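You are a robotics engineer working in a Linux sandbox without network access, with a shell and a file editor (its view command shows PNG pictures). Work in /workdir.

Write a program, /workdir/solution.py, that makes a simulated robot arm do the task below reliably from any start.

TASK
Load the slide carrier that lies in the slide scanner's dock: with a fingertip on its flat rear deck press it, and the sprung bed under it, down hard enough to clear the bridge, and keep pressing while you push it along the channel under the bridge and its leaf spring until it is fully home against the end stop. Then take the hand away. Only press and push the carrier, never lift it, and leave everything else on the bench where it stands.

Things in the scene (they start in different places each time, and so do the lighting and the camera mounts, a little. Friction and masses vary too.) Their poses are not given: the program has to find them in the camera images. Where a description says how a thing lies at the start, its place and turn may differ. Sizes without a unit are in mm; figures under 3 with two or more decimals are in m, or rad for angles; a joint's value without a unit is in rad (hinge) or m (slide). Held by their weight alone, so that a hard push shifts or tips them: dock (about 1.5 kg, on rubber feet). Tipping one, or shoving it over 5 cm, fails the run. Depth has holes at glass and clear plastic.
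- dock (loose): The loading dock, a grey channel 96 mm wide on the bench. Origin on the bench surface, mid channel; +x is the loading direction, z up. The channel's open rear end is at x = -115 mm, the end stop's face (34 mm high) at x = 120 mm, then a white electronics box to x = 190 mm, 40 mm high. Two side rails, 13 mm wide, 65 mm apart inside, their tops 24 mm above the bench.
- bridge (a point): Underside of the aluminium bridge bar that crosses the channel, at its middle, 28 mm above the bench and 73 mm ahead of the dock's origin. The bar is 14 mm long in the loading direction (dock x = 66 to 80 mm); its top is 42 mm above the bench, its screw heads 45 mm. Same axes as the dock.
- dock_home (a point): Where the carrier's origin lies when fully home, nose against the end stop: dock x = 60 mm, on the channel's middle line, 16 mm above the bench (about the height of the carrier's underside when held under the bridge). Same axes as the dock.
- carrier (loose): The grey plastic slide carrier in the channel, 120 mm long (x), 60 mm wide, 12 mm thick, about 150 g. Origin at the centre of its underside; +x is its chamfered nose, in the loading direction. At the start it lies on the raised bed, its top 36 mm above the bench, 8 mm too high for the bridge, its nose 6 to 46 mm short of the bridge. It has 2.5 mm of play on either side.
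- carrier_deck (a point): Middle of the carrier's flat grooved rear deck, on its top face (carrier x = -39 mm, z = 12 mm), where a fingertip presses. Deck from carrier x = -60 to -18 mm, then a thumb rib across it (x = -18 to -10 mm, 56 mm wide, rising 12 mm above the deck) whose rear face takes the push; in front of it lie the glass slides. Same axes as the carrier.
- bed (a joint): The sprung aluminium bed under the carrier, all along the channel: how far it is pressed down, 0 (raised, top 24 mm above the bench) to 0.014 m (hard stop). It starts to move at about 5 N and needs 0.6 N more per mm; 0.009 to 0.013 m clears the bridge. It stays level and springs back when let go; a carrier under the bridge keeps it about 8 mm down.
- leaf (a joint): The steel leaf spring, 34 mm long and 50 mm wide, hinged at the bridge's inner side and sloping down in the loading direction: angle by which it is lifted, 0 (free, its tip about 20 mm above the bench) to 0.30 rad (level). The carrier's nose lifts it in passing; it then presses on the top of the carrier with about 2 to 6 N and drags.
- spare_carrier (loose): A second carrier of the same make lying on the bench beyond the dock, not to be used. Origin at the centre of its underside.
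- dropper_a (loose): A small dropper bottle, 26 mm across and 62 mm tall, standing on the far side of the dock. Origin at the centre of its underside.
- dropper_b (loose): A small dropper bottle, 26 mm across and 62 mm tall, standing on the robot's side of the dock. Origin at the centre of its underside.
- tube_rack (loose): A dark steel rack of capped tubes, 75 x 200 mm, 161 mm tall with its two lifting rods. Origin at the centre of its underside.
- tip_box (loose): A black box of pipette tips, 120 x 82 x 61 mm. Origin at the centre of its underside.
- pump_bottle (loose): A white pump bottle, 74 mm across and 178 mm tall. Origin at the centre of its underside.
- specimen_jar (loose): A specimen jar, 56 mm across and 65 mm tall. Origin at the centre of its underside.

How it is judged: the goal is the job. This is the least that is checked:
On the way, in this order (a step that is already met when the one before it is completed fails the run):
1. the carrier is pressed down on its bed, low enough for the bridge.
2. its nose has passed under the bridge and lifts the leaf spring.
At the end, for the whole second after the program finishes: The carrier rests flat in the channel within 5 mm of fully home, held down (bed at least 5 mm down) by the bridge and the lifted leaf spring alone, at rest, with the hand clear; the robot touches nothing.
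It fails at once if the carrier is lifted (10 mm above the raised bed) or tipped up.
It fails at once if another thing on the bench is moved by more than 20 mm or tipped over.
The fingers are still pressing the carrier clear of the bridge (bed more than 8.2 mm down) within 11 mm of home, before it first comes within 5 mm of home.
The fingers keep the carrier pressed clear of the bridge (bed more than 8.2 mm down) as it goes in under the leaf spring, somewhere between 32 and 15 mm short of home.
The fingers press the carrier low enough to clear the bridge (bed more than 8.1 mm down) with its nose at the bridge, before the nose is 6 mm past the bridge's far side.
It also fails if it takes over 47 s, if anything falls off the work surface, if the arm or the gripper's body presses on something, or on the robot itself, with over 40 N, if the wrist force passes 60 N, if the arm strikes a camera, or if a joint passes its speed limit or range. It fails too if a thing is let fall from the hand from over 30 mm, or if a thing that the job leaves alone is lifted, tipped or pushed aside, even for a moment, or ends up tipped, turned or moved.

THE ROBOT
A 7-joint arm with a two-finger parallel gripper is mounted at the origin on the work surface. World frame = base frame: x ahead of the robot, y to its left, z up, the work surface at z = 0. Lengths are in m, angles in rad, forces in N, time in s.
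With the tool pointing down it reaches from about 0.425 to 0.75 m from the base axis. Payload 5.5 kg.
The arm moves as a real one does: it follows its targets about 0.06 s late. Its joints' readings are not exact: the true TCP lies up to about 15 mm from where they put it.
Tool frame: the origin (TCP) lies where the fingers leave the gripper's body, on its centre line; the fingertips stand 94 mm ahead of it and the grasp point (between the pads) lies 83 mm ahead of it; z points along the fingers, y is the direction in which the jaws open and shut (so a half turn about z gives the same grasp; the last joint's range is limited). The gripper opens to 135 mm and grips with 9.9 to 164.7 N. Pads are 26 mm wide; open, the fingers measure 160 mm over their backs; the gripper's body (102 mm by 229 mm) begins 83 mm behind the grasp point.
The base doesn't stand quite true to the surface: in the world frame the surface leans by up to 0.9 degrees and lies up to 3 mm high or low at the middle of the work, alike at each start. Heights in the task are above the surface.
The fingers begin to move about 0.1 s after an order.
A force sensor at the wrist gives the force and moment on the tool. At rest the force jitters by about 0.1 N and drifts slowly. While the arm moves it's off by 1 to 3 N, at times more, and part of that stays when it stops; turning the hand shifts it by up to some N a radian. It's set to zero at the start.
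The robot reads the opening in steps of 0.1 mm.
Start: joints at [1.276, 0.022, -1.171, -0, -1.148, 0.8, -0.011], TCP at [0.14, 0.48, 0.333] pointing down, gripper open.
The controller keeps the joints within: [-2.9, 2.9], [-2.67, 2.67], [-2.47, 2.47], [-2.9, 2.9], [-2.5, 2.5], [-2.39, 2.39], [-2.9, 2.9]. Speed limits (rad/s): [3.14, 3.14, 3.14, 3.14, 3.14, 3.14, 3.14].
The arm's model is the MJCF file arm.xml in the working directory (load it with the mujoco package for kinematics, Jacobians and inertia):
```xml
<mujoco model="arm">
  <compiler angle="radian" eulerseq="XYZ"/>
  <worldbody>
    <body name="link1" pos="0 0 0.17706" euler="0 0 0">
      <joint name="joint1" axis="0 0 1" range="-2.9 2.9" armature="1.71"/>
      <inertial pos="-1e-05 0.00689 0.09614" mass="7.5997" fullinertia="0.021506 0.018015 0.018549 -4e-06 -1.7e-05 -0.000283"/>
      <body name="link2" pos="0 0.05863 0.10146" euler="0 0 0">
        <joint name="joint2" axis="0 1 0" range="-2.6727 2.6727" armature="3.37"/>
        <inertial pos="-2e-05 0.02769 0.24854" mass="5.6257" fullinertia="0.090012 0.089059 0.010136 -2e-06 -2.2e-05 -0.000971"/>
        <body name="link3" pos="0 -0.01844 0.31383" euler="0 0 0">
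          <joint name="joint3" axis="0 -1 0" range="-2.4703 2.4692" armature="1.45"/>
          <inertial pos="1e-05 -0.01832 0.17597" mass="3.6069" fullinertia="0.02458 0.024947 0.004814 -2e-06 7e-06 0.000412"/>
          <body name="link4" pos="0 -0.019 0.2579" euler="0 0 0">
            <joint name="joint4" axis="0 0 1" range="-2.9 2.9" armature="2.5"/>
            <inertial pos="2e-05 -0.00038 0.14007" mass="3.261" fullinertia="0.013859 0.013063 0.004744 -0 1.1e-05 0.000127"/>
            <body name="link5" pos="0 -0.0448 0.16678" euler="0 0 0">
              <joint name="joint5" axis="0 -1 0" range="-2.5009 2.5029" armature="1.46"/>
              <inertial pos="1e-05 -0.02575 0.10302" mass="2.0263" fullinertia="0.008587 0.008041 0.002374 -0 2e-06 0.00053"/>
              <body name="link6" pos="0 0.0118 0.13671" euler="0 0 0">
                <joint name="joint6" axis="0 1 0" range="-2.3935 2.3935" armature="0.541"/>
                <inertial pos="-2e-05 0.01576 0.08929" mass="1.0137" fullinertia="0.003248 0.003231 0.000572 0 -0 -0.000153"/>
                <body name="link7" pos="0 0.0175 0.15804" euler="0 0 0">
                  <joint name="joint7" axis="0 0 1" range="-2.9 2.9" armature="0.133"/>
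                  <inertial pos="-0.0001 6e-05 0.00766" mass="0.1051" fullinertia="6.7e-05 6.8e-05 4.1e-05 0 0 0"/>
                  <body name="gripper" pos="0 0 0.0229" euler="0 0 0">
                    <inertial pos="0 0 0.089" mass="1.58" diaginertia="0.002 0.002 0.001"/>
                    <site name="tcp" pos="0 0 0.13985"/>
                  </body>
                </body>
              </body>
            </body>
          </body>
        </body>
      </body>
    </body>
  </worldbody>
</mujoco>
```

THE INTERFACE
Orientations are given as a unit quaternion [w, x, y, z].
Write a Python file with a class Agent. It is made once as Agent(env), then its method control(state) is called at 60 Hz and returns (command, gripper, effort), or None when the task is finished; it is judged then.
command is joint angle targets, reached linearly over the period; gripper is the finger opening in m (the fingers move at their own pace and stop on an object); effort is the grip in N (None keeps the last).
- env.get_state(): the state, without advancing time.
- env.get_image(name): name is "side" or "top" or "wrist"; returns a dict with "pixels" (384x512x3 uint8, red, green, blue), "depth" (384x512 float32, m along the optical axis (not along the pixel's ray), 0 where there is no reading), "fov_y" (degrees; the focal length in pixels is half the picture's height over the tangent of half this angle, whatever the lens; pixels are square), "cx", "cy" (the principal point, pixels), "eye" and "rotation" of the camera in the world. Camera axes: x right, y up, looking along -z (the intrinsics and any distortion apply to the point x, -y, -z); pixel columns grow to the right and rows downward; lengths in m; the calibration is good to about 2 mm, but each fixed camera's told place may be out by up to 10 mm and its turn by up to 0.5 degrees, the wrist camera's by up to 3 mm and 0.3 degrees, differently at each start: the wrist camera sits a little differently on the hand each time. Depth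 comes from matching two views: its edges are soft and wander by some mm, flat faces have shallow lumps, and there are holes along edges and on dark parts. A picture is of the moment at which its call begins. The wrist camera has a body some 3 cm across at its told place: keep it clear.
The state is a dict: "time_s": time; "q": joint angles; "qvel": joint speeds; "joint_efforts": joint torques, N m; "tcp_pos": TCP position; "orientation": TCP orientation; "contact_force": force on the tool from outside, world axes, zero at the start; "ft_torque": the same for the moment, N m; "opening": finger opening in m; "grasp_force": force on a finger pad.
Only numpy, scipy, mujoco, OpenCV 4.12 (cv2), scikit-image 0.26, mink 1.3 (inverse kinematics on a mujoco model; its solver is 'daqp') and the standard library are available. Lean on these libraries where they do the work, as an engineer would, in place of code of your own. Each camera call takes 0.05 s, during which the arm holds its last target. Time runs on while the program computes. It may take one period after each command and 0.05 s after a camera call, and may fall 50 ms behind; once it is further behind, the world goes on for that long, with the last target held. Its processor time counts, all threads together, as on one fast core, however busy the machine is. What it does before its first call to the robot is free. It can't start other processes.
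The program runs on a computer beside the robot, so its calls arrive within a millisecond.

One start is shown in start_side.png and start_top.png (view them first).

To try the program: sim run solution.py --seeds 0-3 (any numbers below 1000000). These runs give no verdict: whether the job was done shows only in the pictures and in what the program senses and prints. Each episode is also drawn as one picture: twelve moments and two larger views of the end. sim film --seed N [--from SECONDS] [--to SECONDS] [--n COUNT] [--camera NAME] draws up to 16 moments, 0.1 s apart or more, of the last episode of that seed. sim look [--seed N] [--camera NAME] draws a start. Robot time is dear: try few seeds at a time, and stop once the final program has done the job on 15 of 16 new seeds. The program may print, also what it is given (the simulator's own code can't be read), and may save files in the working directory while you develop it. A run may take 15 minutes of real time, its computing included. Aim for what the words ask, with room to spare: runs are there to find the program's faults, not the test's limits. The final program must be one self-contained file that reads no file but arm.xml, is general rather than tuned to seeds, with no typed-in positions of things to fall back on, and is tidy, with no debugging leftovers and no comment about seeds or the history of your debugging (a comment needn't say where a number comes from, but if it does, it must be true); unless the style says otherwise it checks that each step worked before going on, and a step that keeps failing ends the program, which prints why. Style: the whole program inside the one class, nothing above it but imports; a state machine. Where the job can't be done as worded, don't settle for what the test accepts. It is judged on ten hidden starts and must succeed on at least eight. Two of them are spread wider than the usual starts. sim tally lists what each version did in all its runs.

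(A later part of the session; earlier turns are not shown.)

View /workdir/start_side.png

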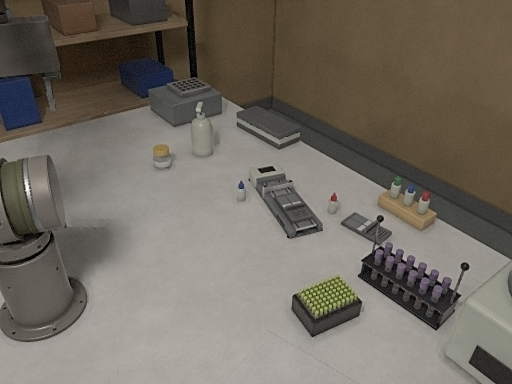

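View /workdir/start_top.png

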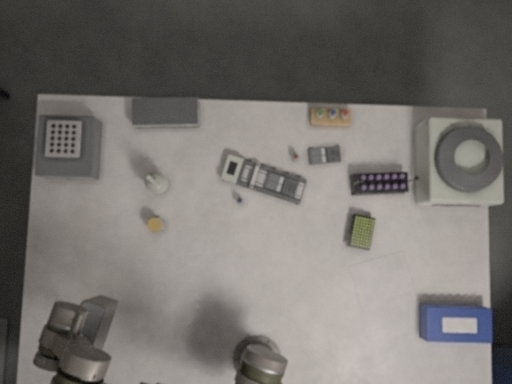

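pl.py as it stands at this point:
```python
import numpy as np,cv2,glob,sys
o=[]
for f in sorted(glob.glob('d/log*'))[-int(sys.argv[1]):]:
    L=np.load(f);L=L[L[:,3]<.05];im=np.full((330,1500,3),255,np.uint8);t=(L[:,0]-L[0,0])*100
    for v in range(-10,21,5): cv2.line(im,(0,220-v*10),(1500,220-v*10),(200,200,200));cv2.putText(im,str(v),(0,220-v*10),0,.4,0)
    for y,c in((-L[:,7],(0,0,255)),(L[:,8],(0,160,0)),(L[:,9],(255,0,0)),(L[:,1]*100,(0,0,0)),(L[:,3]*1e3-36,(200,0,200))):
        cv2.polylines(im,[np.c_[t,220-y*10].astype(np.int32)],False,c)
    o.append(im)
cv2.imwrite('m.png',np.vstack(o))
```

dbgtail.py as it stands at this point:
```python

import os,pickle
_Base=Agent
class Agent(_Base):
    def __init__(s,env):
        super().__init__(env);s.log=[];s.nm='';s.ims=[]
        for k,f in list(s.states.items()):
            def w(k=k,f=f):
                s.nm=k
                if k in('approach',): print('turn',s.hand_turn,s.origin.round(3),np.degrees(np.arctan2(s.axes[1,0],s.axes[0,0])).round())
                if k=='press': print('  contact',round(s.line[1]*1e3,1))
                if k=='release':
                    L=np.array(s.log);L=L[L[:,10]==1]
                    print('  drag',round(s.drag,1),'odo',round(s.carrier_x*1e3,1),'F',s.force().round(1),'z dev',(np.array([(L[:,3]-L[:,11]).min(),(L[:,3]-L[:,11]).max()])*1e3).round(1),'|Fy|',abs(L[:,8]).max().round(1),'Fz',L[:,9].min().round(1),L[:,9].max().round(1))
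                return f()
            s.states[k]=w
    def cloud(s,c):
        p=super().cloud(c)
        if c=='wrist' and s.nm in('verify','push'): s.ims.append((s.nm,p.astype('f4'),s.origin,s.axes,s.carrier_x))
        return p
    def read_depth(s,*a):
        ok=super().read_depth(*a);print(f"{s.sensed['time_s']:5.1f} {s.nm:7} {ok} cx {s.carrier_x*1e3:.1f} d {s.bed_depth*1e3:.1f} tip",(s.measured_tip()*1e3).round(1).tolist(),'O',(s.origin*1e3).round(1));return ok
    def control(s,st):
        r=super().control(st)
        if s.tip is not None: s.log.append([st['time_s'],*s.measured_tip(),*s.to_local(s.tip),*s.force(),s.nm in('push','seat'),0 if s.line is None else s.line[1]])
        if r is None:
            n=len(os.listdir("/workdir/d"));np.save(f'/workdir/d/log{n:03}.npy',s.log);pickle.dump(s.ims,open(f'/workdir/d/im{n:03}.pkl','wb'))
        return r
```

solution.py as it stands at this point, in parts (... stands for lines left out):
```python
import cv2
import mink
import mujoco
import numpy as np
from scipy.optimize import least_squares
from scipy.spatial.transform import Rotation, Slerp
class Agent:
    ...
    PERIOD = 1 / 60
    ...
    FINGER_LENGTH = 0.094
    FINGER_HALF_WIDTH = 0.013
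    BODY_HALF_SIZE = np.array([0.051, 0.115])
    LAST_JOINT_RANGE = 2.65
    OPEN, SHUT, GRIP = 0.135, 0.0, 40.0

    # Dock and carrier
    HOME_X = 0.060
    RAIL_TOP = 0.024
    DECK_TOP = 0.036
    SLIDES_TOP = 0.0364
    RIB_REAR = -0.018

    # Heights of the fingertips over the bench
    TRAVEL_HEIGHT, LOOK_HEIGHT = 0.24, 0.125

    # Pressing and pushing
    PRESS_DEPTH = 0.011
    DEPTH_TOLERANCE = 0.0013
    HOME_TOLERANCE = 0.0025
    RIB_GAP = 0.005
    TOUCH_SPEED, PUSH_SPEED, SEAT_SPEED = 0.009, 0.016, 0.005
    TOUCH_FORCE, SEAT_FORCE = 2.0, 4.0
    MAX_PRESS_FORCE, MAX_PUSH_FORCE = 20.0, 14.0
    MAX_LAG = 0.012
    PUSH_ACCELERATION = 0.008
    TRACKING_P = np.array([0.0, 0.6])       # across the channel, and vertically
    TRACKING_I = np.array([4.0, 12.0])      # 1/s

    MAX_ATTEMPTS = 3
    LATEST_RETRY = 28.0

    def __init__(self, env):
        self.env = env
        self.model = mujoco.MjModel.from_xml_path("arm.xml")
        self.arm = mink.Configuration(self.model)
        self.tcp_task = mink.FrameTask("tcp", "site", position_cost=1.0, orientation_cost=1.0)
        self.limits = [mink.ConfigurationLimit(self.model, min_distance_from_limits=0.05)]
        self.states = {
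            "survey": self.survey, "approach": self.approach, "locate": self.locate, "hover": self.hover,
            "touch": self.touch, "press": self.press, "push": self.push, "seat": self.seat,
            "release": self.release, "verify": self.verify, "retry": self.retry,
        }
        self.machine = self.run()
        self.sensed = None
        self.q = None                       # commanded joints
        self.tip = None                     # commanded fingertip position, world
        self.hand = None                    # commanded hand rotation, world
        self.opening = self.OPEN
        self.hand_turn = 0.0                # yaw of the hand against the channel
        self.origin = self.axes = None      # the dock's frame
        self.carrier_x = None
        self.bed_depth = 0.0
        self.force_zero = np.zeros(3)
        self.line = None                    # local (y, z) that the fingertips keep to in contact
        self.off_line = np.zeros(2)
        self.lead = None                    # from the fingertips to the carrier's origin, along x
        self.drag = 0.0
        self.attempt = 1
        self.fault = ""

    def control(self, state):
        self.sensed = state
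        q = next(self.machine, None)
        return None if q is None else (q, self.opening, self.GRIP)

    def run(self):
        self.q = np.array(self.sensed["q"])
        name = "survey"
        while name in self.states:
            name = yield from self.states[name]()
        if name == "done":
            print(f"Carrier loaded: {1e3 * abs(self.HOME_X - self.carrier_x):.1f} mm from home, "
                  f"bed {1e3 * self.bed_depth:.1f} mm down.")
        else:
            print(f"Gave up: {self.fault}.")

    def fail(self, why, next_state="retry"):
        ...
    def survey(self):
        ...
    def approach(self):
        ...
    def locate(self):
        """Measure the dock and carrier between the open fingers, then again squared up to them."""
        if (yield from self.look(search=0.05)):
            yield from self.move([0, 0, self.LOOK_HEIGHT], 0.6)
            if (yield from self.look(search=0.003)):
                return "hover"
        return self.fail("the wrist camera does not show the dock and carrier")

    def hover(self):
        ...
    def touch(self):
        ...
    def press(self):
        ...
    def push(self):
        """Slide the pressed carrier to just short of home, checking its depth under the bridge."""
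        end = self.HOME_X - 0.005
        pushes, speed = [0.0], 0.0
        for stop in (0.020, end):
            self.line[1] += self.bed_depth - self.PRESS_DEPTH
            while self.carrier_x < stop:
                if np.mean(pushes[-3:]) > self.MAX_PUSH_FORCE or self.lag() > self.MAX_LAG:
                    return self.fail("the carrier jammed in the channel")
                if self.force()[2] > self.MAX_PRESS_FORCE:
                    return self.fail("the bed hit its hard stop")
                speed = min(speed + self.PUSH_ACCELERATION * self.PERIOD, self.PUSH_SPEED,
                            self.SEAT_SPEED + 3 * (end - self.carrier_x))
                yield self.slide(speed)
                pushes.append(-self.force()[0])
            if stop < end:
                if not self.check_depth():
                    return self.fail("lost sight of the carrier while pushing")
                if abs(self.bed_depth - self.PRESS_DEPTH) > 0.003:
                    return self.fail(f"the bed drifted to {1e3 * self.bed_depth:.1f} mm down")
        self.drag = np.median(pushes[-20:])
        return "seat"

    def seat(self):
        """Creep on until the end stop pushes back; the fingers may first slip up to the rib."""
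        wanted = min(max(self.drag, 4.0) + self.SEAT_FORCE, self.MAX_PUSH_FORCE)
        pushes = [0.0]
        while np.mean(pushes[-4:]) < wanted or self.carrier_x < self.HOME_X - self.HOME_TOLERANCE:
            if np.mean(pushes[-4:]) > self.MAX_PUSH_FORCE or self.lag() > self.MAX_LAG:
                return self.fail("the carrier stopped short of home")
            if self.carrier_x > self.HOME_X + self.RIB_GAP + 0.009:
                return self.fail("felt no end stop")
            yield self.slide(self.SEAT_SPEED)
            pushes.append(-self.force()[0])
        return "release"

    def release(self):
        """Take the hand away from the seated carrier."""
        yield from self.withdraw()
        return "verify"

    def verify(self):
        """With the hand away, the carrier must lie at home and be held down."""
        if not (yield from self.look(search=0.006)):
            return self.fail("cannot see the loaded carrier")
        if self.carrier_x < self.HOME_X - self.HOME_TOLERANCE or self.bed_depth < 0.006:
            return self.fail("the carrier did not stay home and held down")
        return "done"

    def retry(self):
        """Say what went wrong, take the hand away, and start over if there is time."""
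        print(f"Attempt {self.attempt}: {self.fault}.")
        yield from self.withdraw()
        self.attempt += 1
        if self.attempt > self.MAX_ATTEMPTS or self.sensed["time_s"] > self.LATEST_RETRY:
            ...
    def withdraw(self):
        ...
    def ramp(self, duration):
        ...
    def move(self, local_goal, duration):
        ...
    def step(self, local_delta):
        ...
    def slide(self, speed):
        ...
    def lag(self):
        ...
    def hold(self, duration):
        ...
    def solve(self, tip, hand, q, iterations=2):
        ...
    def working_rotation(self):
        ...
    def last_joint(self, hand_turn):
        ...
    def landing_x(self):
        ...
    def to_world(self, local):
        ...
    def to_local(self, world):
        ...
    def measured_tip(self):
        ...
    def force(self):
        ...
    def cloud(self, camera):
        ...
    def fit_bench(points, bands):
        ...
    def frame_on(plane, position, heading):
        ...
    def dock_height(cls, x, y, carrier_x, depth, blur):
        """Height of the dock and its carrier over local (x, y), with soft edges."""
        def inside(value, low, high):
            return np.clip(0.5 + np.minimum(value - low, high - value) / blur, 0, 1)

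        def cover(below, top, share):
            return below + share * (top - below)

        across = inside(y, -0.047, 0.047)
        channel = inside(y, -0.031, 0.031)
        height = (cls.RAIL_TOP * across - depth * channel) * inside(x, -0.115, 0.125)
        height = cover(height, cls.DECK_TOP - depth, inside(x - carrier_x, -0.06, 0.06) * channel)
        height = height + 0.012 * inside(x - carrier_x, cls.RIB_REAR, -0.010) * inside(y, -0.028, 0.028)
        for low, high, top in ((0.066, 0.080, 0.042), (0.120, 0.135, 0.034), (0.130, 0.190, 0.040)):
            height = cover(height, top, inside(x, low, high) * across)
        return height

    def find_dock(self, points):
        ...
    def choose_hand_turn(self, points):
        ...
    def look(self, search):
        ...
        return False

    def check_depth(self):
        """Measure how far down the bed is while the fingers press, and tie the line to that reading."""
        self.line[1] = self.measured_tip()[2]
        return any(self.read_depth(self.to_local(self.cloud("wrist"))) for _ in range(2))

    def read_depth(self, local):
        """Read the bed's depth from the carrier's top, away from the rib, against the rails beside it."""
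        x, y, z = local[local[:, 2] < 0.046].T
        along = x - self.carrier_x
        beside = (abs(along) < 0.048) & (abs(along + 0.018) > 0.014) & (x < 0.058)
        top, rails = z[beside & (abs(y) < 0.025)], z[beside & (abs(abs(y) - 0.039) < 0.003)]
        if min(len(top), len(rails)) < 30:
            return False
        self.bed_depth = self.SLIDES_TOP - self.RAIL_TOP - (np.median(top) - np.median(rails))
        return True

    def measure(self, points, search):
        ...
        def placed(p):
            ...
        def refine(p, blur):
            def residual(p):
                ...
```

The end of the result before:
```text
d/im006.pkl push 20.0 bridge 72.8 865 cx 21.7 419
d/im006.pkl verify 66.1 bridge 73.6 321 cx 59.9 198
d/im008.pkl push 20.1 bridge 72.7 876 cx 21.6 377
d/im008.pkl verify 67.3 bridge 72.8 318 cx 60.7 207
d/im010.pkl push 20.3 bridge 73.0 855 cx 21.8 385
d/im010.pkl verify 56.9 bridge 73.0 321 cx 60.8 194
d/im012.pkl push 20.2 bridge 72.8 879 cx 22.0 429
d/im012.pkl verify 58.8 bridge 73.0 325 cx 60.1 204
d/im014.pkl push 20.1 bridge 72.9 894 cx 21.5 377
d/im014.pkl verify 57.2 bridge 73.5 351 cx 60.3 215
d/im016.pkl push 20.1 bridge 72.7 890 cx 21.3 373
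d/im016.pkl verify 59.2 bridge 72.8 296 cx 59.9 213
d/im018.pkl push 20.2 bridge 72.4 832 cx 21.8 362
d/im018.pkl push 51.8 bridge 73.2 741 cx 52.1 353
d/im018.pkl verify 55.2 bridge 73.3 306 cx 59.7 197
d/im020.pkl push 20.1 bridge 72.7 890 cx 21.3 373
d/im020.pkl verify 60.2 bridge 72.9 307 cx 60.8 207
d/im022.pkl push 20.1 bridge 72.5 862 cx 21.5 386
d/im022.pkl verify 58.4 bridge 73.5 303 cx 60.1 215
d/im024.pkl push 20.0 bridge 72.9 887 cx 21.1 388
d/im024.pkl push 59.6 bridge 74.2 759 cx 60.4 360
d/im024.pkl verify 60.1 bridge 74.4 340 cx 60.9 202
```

```bash
cd /workdir; python - <<'E'
s=open('solution.py').read()
def between(a,b,new):
    global s
    i=s.index(a);j=s.index(b,i);s=s[:i]+new+s[j:]
def rep(a,b):
    global s
    assert a in s,a;s=s.replace(a,b)
between('    def seat(self)','    def release','''    def seat(self):
        """Creep on until the end stop pushes back, and see that the carrier is home.

        The dock can slide at little more than the carrier's drag, so the push ends at a
        small rise in force, and in any case just past where home should be. The fingers
        may slip up to the rib, so the carrier's place is measured around each stroke.
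        """
        for stroke in range(self.MAX_STROKES + 1):
            if not self.check_place():
                return self.fail("lost sight of the carrier near the end stop")
            if stroke > 0 and self.carrier_x > self.HOME_X - self.SEATED_TOLERANCE:
                return "release"
            if stroke == self.MAX_STROKES:
                break
            pushes, drag = [], np.inf
            while self.carrier_x < self.HOME_X + self.OVERTRAVEL:
                yield self.slide(self.SEAT_SPEED)
                pushes.append(-self.force()[0])
                push = np.mean(pushes[-3:])
                drag = min(drag, np.mean(pushes[-10:]))
                if push > self.MAX_PUSH_FORCE or self.lag() > self.MAX_LAG:
                    return self.fail("the carrier jammed short of home")
                if push > max(drag, 3.0) + self.SEAT_FORCE and self.carrier_x > self.HOME_X - self.HOME_TOLERANCE:
                    break
        return self.fail(f"the carrier stays {1e3 * (self.HOME_X - self.carrier_x):.1f} mm short of home")

''')
rep("        self.drag = np.median(pushes[-20:])\n","")
rep("        self.drag = 0.0\n","")
rep("TOUCH_FORCE, SEAT_FORCE = 2.0, 4.0","TOUCH_FORCE, SEAT_FORCE = 2.0, 2.0")
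rep("0.009, 0.016, 0.005","0.009, 0.016, 0.004")
rep("MAX_PUSH_FORCE = 20.0, 14.0","MAX_PUSH_FORCE = 20.0, 12.0")
rep("    HOME_TOLERANCE = 0.0025\n","    SEATED_TOLERANCE, HOME_TOLERANCE = 0.0012, 0.0025\n    OVERTRAVEL = 0.0015\n")
rep("    MAX_ATTEMPTS = 3\n","    MAX_STROKES = 5\n    MAX_ATTEMPTS = 3\n")
rep("    RAIL_TOP = 0.024\n","    BRIDGE_X, BRIDGE_TOP = 0.073, 0.042\n    RAIL_TOP = 0.024\n")
rep("    RIB_REAR = -0.018\n","    RIB_REAR, RIB_FRONT = -0.018, -0.010\n")
rep("cls.RIB_REAR, -0.010)","cls.RIB_REAR, cls.RIB_FRONT)")
rep('''    def read_depth(self''','''    def check_place(self):
        """Measure how far in the pressed carrier is, and count its travel on from there."""
        if not any(self.read_place(self.to_local(self.cloud("wrist"))) for _ in range(2)):
            return False
        self.lead = self.carrier_x - self.measured_tip()[0]
        return True

    def read_place(self, local):
        """Read the carrier's place from the tops of the rib and the bridge, on both sides of the fingers."""
        x, y, z = local[(local[:, 0] > 0.0) & (local[:, 0] < 0.1) & (local[:, 2] < 0.05)].T
        rails = z[(abs(abs(y) - 0.039) < 0.003) & (x < 0.055)]
        if len(rails) < 30:
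            return False
        z = z - np.median(rails) + self.RAIL_TOP
        strips = abs(abs(y) - 0.022) < 0.004
        bridge = x[strips & (x > 0.058) & (abs(z - self.BRIDGE_TOP) < 0.002)]
        if len(bridge) < 50:
            return False
        rib = strips & (x < np.median(bridge) - 0.015) & (z > 0.032)
        if rib.sum() < 50:
            return False
        rib &= z > np.percentile(z[rib], 80) - 0.0012
        rib_x = np.median(x[rib]) - np.median(bridge) + self.BRIDGE_X
        self.carrier_x = rib_x - (self.RIB_REAR + self.RIB_FRONT) / 2
        return True

    def read_depth(self''')
open('solution.py','w').write(s)
t=open('dbgtail.py').read()
t=t.replace("'  drag',round(s.drag,1),'odo'","'  cx'").replace("    def control(s","""    def read_place(s,*a):
        o=s.carrier_x;ok=super().read_place(*a);print(f"{s.sensed['time_s']:5.1f} place {ok} odo {o*1e3:.1f} seen {s.carrier_x*1e3:.1f} Fx {s.force()[0]:.1f}");return ok
    def control(s""")
open('dbgtail.py','w').write(t)
E
python - <<'E'
import pickle,glob,numpy as np,solution
a=solution.Agent(None)
for f in sorted(glob.glob('d/im*')):
  for nm,P,O,A,cx in pickle.load(open(f,'rb')):
    if nm=='push': print(round(cx*1e3,1),a.read_place((P-O)@A),round(a.carrier_x*1e3,1))
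E
cat solution.py dbgtail.py > dbg.py; sim run dbg.py --seeds 105;sim run dbg.py --seeds 1-2; python pl.py 3
```

View /workdir/m.png

```text
20.0 True 21.3
20.1 True 21.2
20.3 True 21.5
20.2 True 21.5
20.1 True 21.4
20.1 True 21.0
20.2 True 21.7
51.8 True 51.8
20.1 True 21.0
20.1 True 21.3
20.0 True 21.0
59.6 True 60.0
seed 105: ran (23.57 s, 0.3 s of it while the program computed)
  peaks (forces smoothed over 0.04 s; joint_speed as a share of its limit): {'wrist_N': 11.34, 'joint_speed': 0.5}
  printed:
    turn 0.0 [ 0.604  0.185 -0.007] 92.0
      3.7 locate  True cx -24.4 d 0.1 tip [18.5, -6.8, 108.5] O [597.9 165.8   9.4]
      4.7 locate  True cx -24.5 d -0.0 tip [1.1, -0.0, 125.1] O [597.9 165.3   9.6]
      contact 33.8
      9.7 press   True cx -24.5 d 11.0 tip [-60.2, -0.1, 22.8] O [597.9 165.3   9.6]
     13.6 push    True cx 20.0 d 10.9 tip [-15.3, 0.1, 22.8] O [597.9 165.3   9.6]
     15.9 place True odo 55.1 seen 50.9 Fx -5.0
     18.3 place True odo 59.6 seen 59.8 Fx -7.2
      cx 59.8 F [-7.2  3.2  5.4] z dev [-1.   1.1] |Fy| 2.9 Fz 3.5 11.1
     22.2 verify  True cx 59.5 d 8.3 tip [-0.8, -0.2, 125.1] O [597.9 165.1   9.6]
    Carrier loaded: 0.5 mm from home, bed 8.3 mm down.
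seed 105 drawn, picture: /workdir/pics/film_25_105.png
1 run
seed 1: ran (23.02 s, 0.29 s of it while the program computed)
  peaks (forces smoothed over 0.04 s; joint_speed as a share of its limit): {'wrist_N': 11.63, 'joint_speed': 0.31}
  printed:
    turn 0.0 [ 0.633  0.111 -0.004] 124.0
      3.7 locate  True cx -28.5 d -0.0 tip [22.1, -0.1, 113.0] O [647.1  91.2   8.1]
      4.7 locate  True cx -28.2 d -0.0 tip [0.7, -0.8, 126.1] O [647.3  90.8   8.1]
      contact 35.9
      9.5 press   True cx -28.2 d 11.0 tip [-63.9, -0.3, 24.8] O [647.3  90.8   8.1]
     13.7 push    True cx 20.2 d 11.1 tip [-15.2, -0.2, 24.9] O [647.3  90.8   8.1]
     16.0 place True odo 55.1 seen 52.9 Fx -4.9
     17.8 place True odo 59.8 seen 59.5 Fx -6.0
      cx 59.5 F [-6.   0.4  6. ] z dev [-1.   0.1] |Fy| 2.0 Fz 4.7 11.7
     21.7 verify  True cx 59.8 d 8.3 tip [-0.2, 0.1, 125.1] O [647.3  90.6   8.1]
    Carrier loaded: 0.2 mm from home, bed 8.3 mm down.
seed 2: ran (23.73 s, 0.27 s of it while the program computed)
  peaks (forces smoothed over 0.04 s; joint_speed as a share of its limit): {'wrist_N': 11.11, 'joint_speed': 0.53}
  printed:
    turn 0.0 [ 0.594 -0.08   0.007] 60.0
      3.7 locate  True cx -16.5 d 0.0 tip [10.4, 1.5, 123.7] O [591.4 -90.6   8.3]
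      4.7 locate  True cx -16.2 d -0.0 tip [1.3, 0.2, 125.0] O [591.5 -90.9   8.4]
      contact 34.6
      9.6 press   True cx -16.2 d 10.9 tip [-52.2, -0.1, 23.6] O [591.5 -90.9   8.4]
     13.0 push    True cx 20.0 d 10.9 tip [-15.6, 0.1, 23.5] O [591.5 -90.9   8.4]
     15.3 place True odo 55.1 seen 48.6 Fx -4.7
     18.5 place True odo 60.6 seen 59.8 Fx -6.7
      cx 59.8 F [-6.7 -0.8  5.4] z dev [-1.  1.] |Fy| 1.8 Fz 1.0 11.3
     22.4 verify  True cx 59.7 d 8.2 tip [0.0, 0.4, 125.1] O [591.7 -91.2   8.4]
    Carrier loaded: 0.3 mm from home, bed 8.2 mm down.
seed 1 drawn, picture: /workdir/pics/film_27_1.png
seed 2 drawn, picture: /workdir/pics/film_27_2.png
2 run
```

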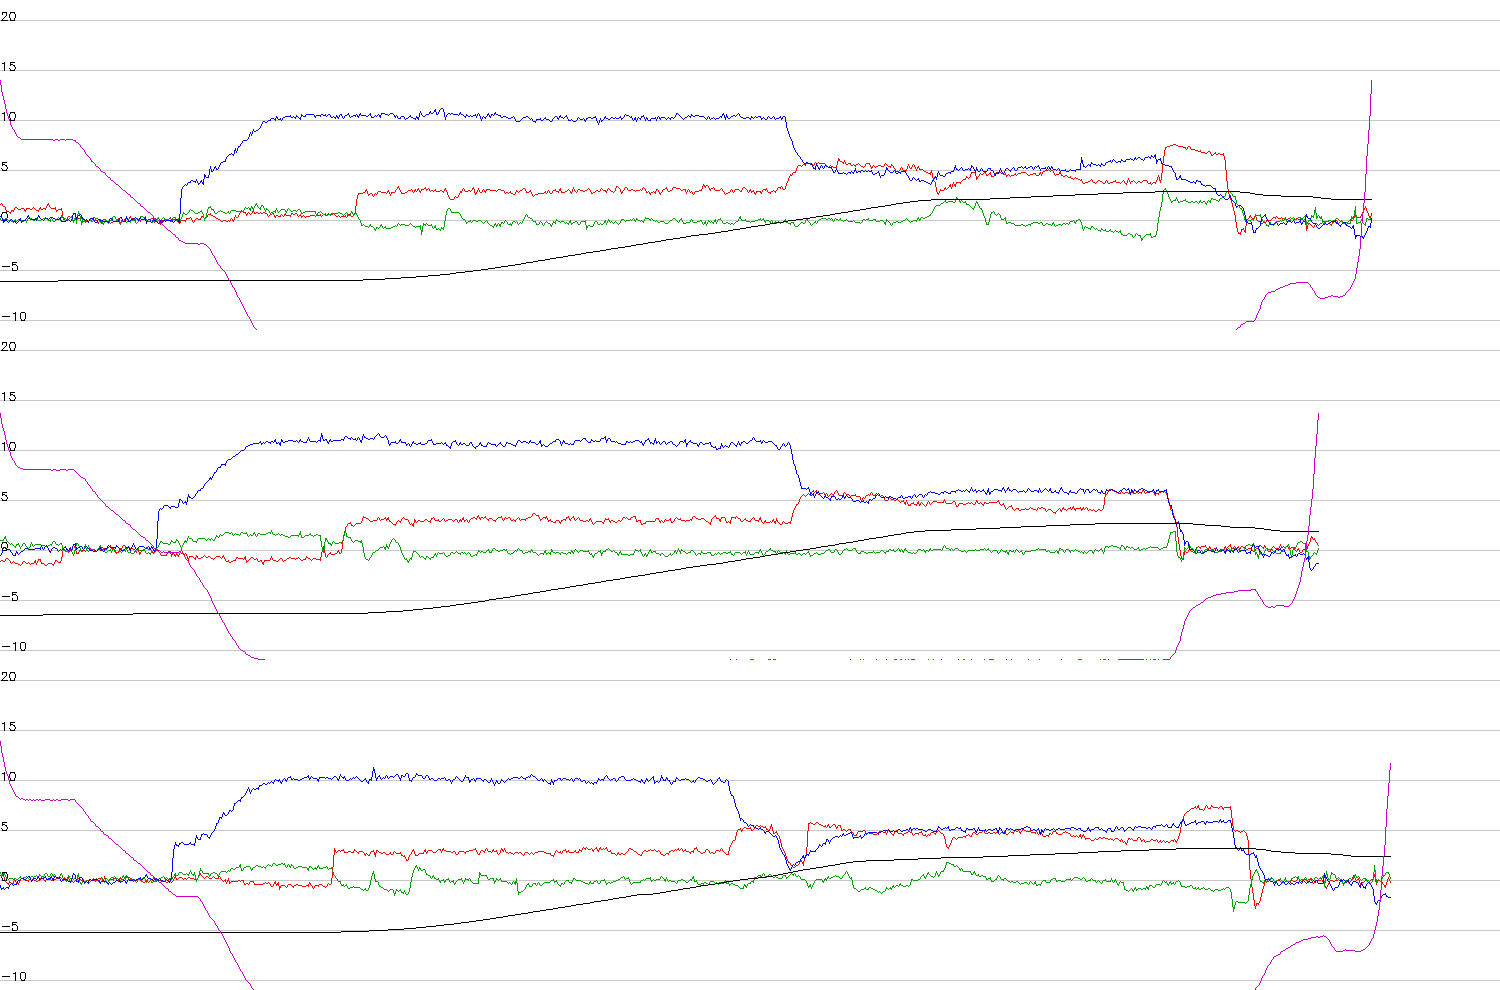

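```bash
cd /workdir; python - <<'E'
s=open('solution.py').read()
def rep(a,b):
    global s
    assert a in s,a;s=s.replace(a,b)
rep('''mm down.")
        else:''','''mm down, "
                  f"dock shifted {1e3 * np.linalg.norm(self.origin - self.first_origin):.1f} mm.")
        else:''')
rep('''search=0.003)):
''','''search=0.003)):
                if self.first_origin is None:
                    self.first_origin = self.origin
''')
rep("        self.carrier_x = None\n","        self.first_origin = None            # where the dock stood before it was touched\n        self.carrier_x = None\n")
open('solution.py','w').write(s)
E
sim run solution.py --seeds 200-207 | grep -v printed:; sim run solution.py --seeds 208-215 | grep -v printed:
```

```text
seed 200: ran (23.18 s, 0.32 s of it while the program computed)
  peaks (forces smoothed over 0.04 s; joint_speed as a share of its limit): {'wrist_N': 11.1, 'joint_speed': 0.54}
    Carrier loaded: 0.3 mm from home, bed 8.3 mm down, dock shifted 0.3 mm.
seed 201: ran (22.87 s, 0.34 s of it while the program computed)
  peaks (forces smoothed over 0.04 s; joint_speed as a share of its limit): {'wrist_N': 10.79, 'joint_speed': 0.39}
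    Carrier loaded: 0.7 mm from home, bed 7.9 mm down, dock shifted 0.2 mm.
seed 202: ran (24.42 s, 0.31 s of it while the program computed)
  peaks (forces smoothed over 0.04 s; joint_speed as a share of its limit): {'wrist_N': 10.96, 'joint_speed': 0.39}
    Carrier loaded: 0.4 mm from home, bed 8.0 mm down, dock shifted 0.4 mm.
seed 203: ran (23.52 s, 0.34 s of it while the program computed)
  peaks (forces smoothed over 0.04 s; joint_speed as a share of its limit): {'wrist_N': 11.56, 'joint_speed': 0.53}
    Carrier loaded: 0.2 mm from home, bed 8.3 mm down, dock shifted 0.4 mm.
seed 204: ran (24.92 s, 0.3 s of it while the program computed)
  peaks (forces smoothed over 0.04 s; joint_speed as a share of its limit): {'wrist_N': 11.07, 'joint_speed': 0.54}
    Carrier loaded: 0.2 mm from home, bed 8.3 mm down, dock shifted 0.2 mm.
seed 205: ran (23.22 s, 0.29 s of it while the program computed)
  peaks (forces smoothed over 0.04 s; joint_speed as a share of its limit): {'wrist_N': 11.17, 'joint_speed': 0.54}
    Carrier loaded: 0.6 mm from home, bed 8.4 mm down, dock shifted 0.4 mm.
seed 206: ran (21.89 s, 0.31 s of it while the program computed)
  peaks (forces smoothed over 0.04 s; joint_speed as a share of its limit): {'wrist_N': 11.28, 'joint_speed': 0.44}
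    Carrier loaded: 0.5 mm from home, bed 8.2 mm down, dock shifted 0.4 mm.
seed 207: ran (22.05 s, 0.32 s of it while the program computed)
  peaks (forces smoothed over 0.04 s; joint_speed as a share of its limit): {'wrist_N': 10.7, 'joint_speed': 0.39}
    Carrier loaded: 0.7 mm from home, bed 8.2 mm down, dock shifted 0.3 mm.
seed 200 drawn, picture: /workdir/pics/film_35_200.png
seed 201 drawn, picture: /workdir/pics/film_35_201.png
seed 202 drawn, picture: /workdir/pics/film_35_202.png
seed 203 drawn, picture: /workdir/pics/film_35_203.png
seed 204 drawn, picture: /workdir/pics/film_35_204.png
seed 205 drawn, picture: /workdir/pics/film_35_205.png
seed 206 drawn, picture: /workdir/pics/film_35_206.png
seed 207 drawn, picture: /workdir/pics/film_35_207.png
8 run
seed 208: ran (22.07 s, 0.31 s of it while the program computed)
  peaks (forces smoothed over 0.04 s; joint_speed as a share of its limit): {'wrist_N': 11.16, 'joint_speed': 0.45}
    Carrier loaded: 0.1 mm from home, bed 8.0 mm down, dock shifted 0.2 mm.
seed 209: ran (24.58 s, 0.28 s of it while the program computed)
  peaks (forces smoothed over 0.04 s; joint_speed as a share of its limit): {'wrist_N': 10.54, 'joint_speed': 0.54}
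    Carrier loaded: 0.0 mm from home, bed 8.3 mm down, dock shifted 0.4 mm.
seed 210: ran (25.0 s, 0.32 s of it while the program computed)
  peaks (forces smoothed over 0.04 s; joint_speed as a share of its limit): {'wrist_N': 10.73, 'joint_speed': 0.41}
    Carrier loaded: 0.6 mm from home, bed 8.4 mm down, dock shifted 0.3 mm.
seed 211: ran (23.32 s, 0.33 s of it while the program computed)
  peaks (forces smoothed over 0.04 s; joint_speed as a share of its limit): {'wrist_N': 11.19, 'joint_speed': 0.38}
    Carrier loaded: 0.6 mm from home, bed 8.2 mm down, dock shifted 0.5 mm.
seed 212: ran (25.0 s, 0.3 s of it while the program computed)
  peaks (forces smoothed over 0.04 s; joint_speed as a share of its limit): {'wrist_N': 11.09, 'joint_speed': 0.35}
    Carrier loaded: 0.4 mm from home, bed 8.2 mm down, dock shifted 0.4 mm.
seed 213: ran (24.02 s, 0.28 s of it while the program computed)
  peaks (forces smoothed over 0.04 s; joint_speed as a share of its limit): {'wrist_N': 11.3, 'joint_speed': 0.51}
    Carrier loaded: 0.1 mm from home, bed 8.1 mm down, dock shifted 0.4 mm.
seed 214: ran (23.33 s, 0.3 s of it while the program computed)
  peaks (forces smoothed over 0.04 s; joint_speed as a share of its limit): {'wrist_N': 10.97, 'joint_speed': 0.38}
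    Carrier loaded: 0.7 mm from home, bed 8.1 mm down, dock shifted 0.3 mm.
seed 215: ran (22.06 s, 0.29 s of it while the program computed)
  peaks (forces smoothed over 0.04 s; joint_speed as a share of its limit): {'wrist_N': 11.28, 'joint_speed': 0.37}
    Carrier loaded: 0.7 mm from home, bed 8.0 mm down, dock shifted 0.4 mm.
seed 208 drawn, picture: /workdir/pics/film_43_208.png
seed 209 drawn, picture: /workdir/pics/film_43_209.png
seed 210 drawn, picture: /workdir/pics/film_43_210.png
seed 211 drawn, picture: /workdir/pics/film_43_211.png
seed 212 drawn, picture: /workdir/pics/film_43_212.png
seed 213 drawn, picture: /workdir/pics/film_43_213.png
seed 214 drawn, picture: /workdir/pics/film_43_214.png
seed 215 drawn, picture: /workdir/pics/film_43_215.png
8 run
```

```bash
cd /workdir; python -c "
import cv2,numpy as np
fs=[f'pics/film_{35 if s<208 else 43}_{s}.png' for s in range(200,216)]
I=[cv2.imread(f) for f in fs]
im=[i[675:1060,100:550] for i in I]
cv2.imwrite('m.png',np.vstack([np.hstack(im[i:i+4]) for i in range(0,16,4)]))
im=[np.hstack([i[:225,:300],i[450:675,900:]]) for i in I]+[np.zeros((225,600,3),np.uint8)]*2
cv2.imwrite('f.png',np.vstack([np.hstack(im[i:i+3]) for i in range(0,18,3)]))"; sim tally; grep -n -i "seed\|debug" solution.py; rm -rf dbg.py inj.py probe.py an.py off.py rb.py ik.py l.txt __pycache__
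```

View /workdir/m.png

View /workdir/f.png

```text
version 1, probe.py: 2 runs, on seeds 1-2; peak wrist force 0 N, highest fall 0 mm, largest shift of a thing to be left alone 0 mm
version 2, probe.py: 2 runs, on seeds 1-2; peak wrist force 2 N, highest fall 0 mm, largest shift of a thing to be left alone 0 mm
version 3, dbg.py: 2 runs, on seeds 1-2; peak wrist force 36 N, highest fall 0 mm, largest shift of a thing to be left alone 0 mm
version 4, dbg.py: 2 runs, on seeds 1-2; peak wrist force 12 N, highest fall 0 mm, largest shift of a thing to be left alone 0 mm
version 5, dbg.py: 4 runs, on seeds 1-4; peak wrist force 12 N, highest fall 0 mm, largest shift of a thing to be left alone 0 mm
version 6, inj.py: 1 runs, on seeds 5; peak wrist force 11 N, highest fall 0 mm, largest shift of a thing to be left alone 0 mm
version 7, dbg.py: 2 runs, on seeds 2,13; peak wrist force 11 N, highest fall 0 mm, largest shift of a thing to be left alone 0 mm
version 8, solution.py: 8 runs, on seeds 100-107; peak wrist force 12 N, highest fall 0 mm, largest shift of a thing to be left alone 0 mm
version 9, dbg.py: 1 runs, on seeds 105; peak wrist force 11 N, highest fall 0 mm, largest shift of a thing to be left alone 0 mm
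version 10, dbg.py: 3 runs, on seeds 1-2,105; peak wrist force 12 N, highest fall 0 mm, largest shift of a thing to be left alone 0 mm
version 11, solution.py as it stands: 16 runs, on seeds 200-215; peak wrist force 12 N, highest fall 0 mm, largest shift of a thing to be left alone 0 mm
```

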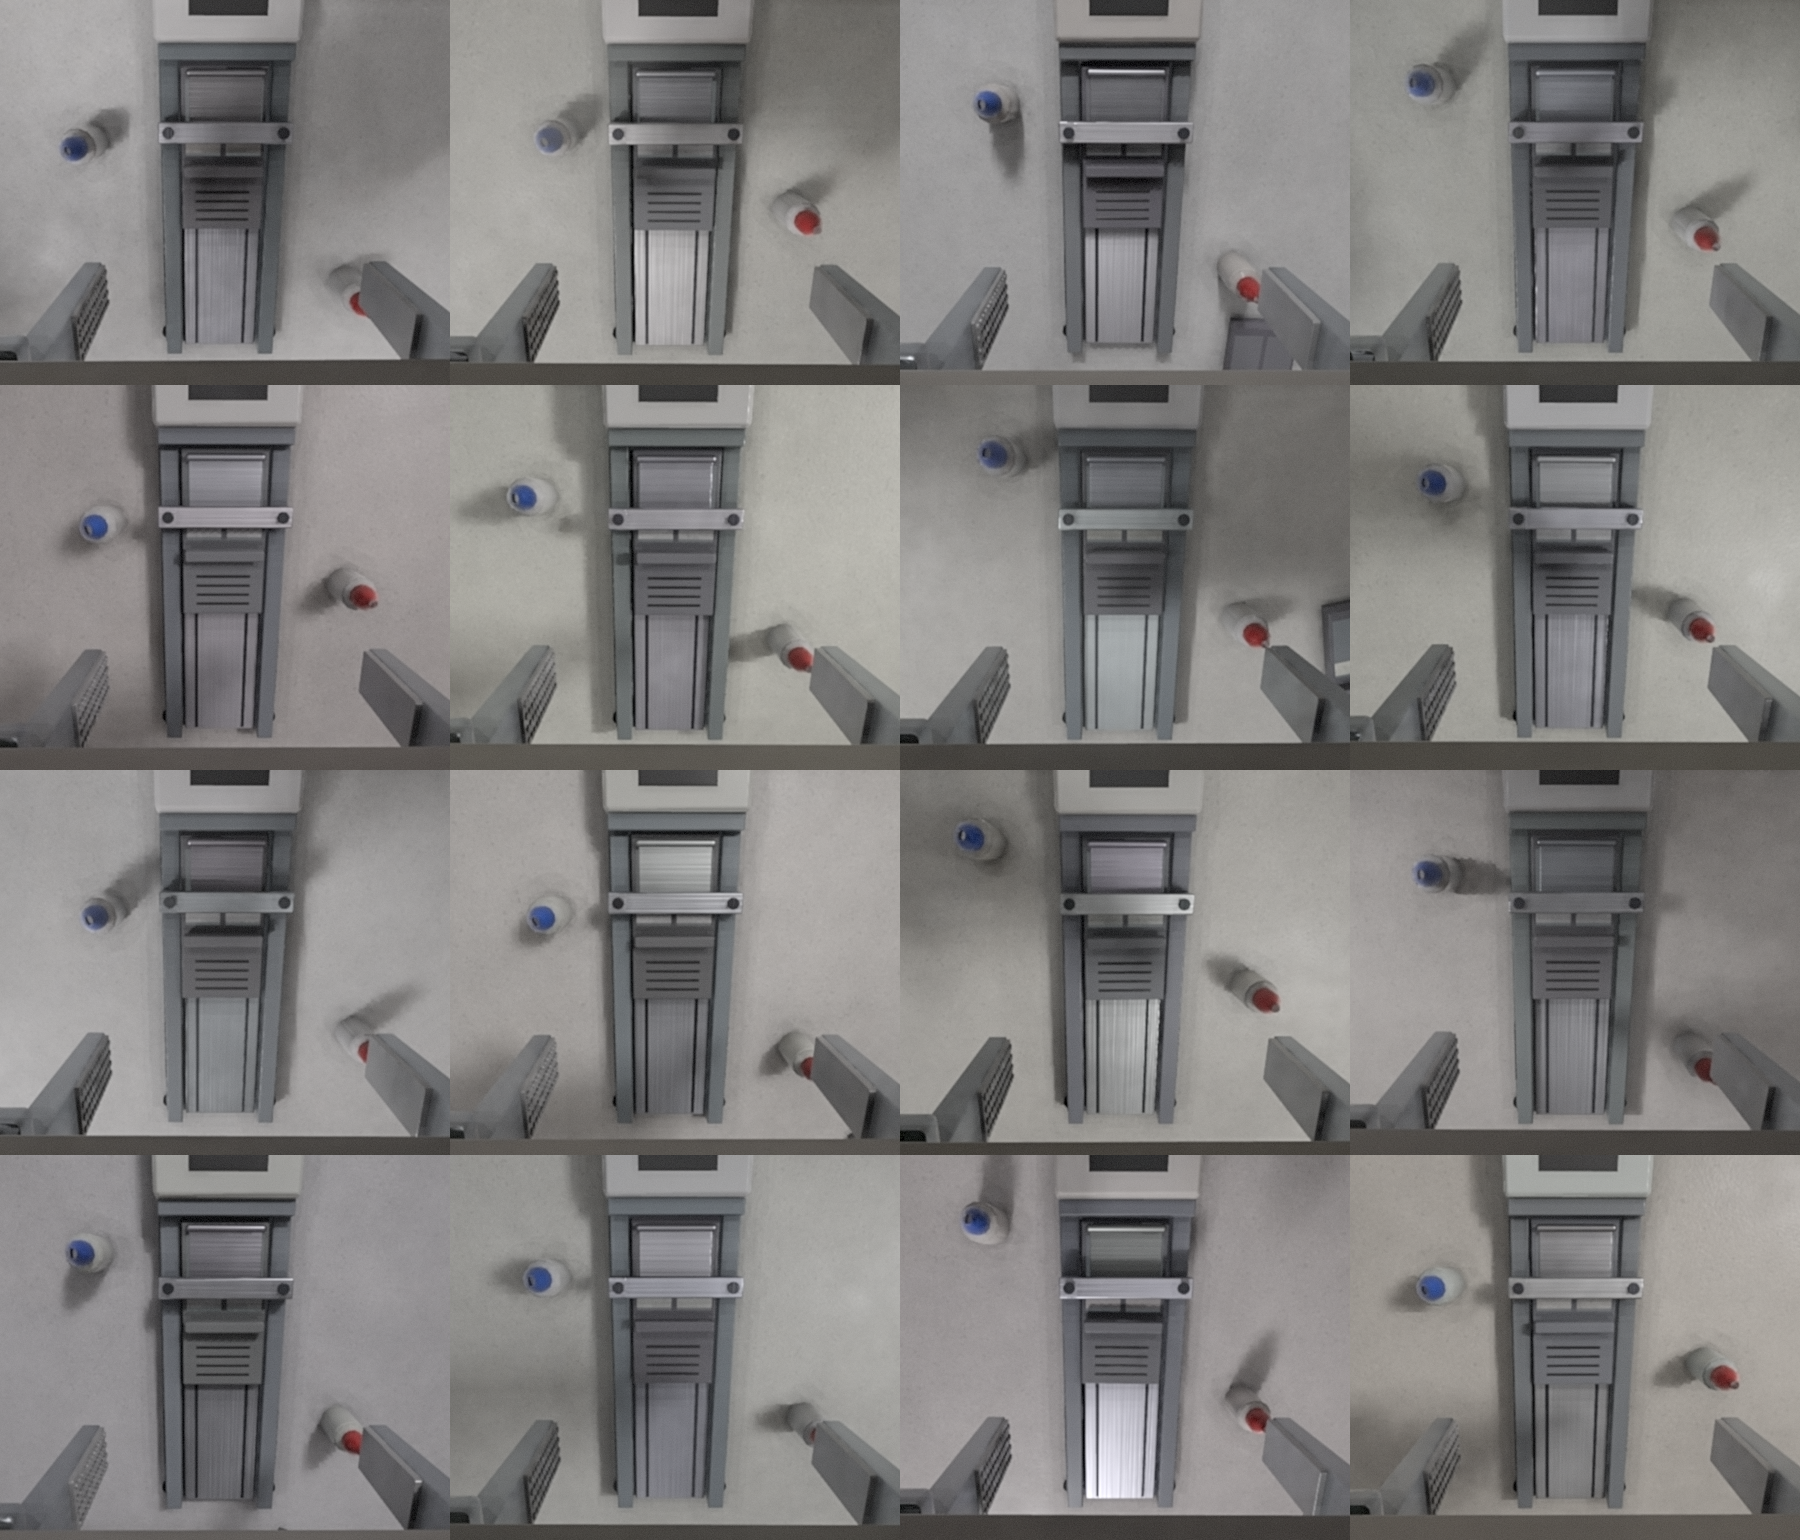

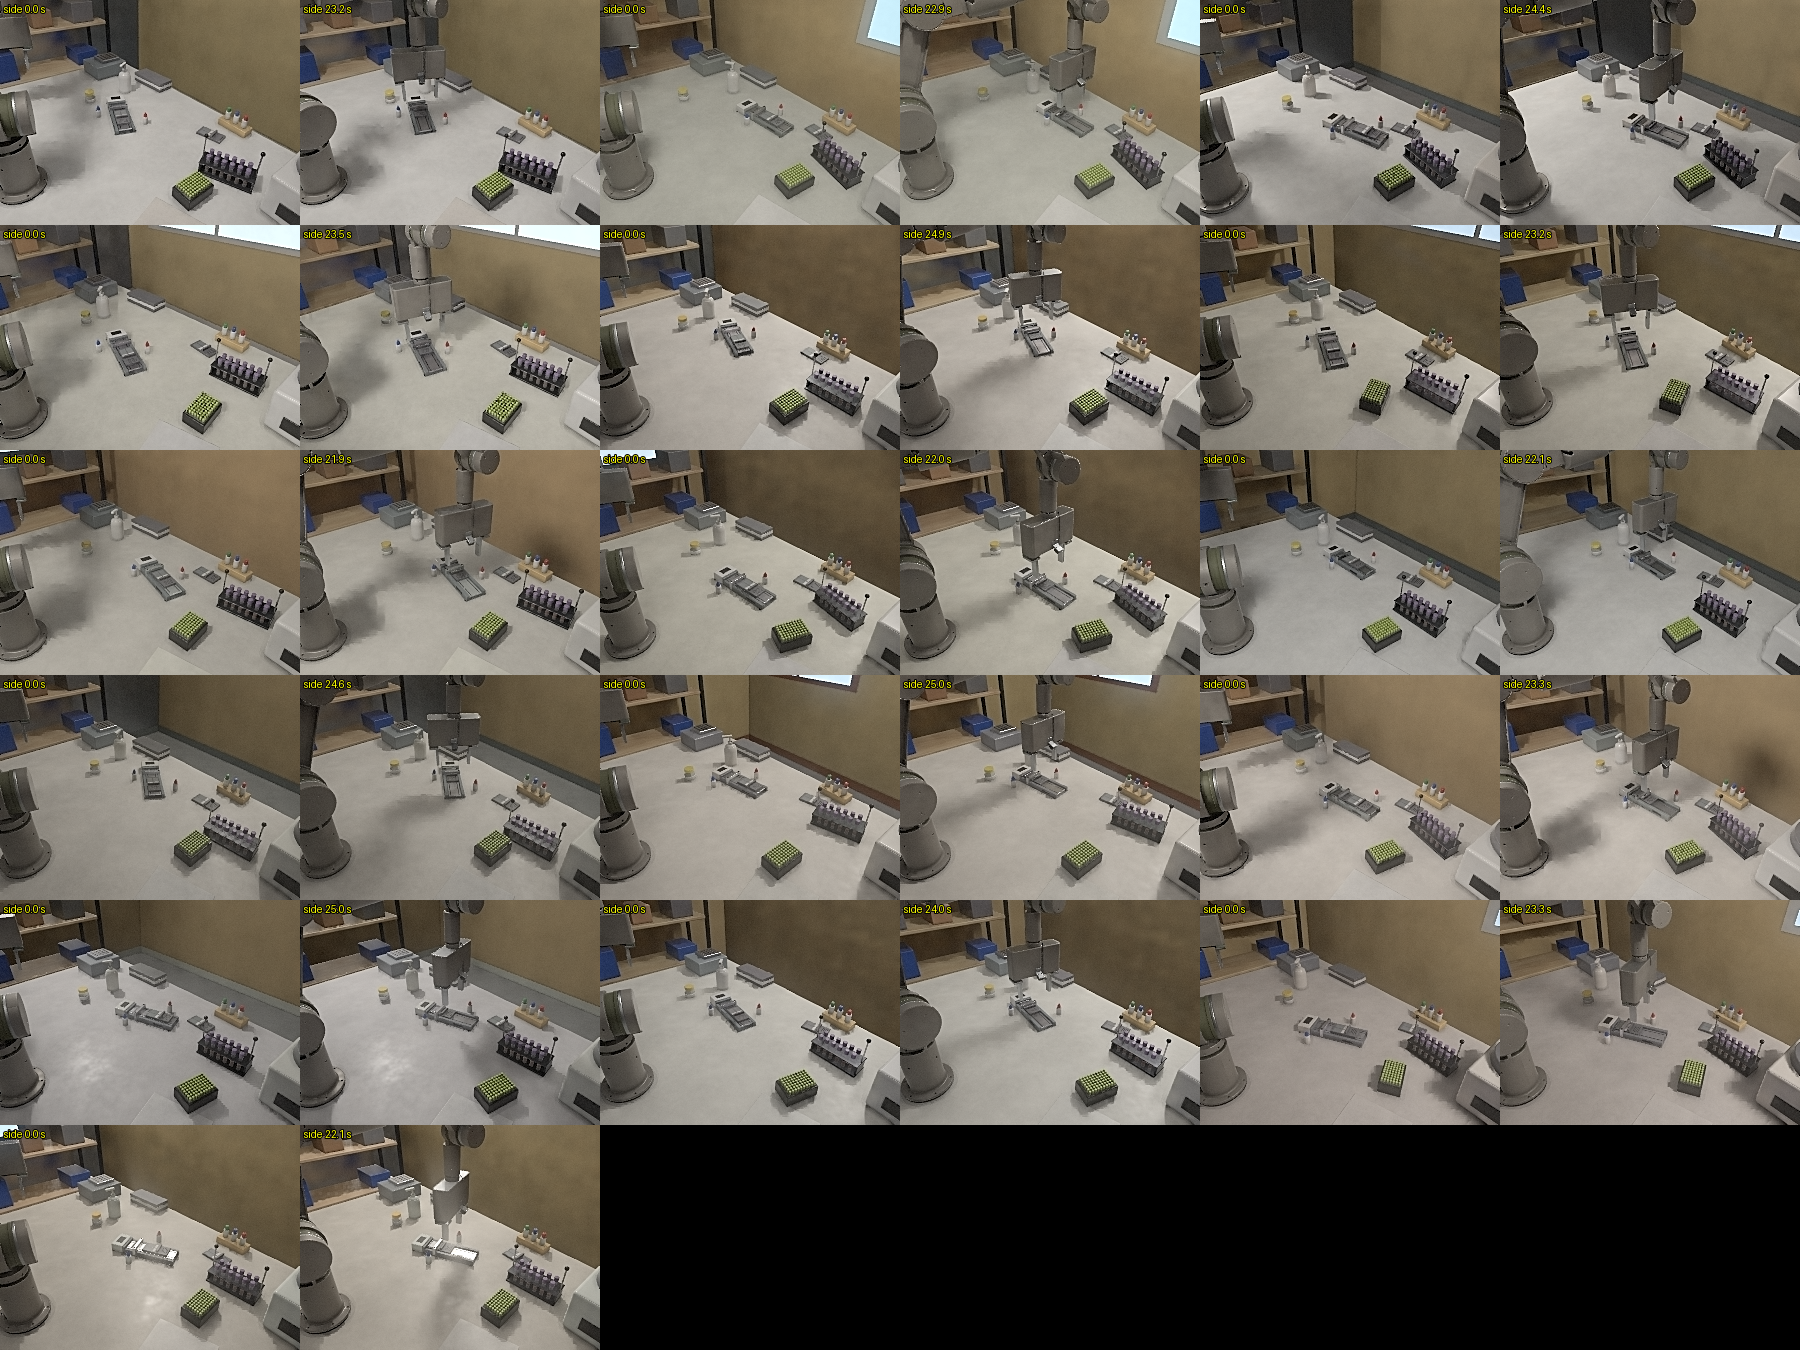

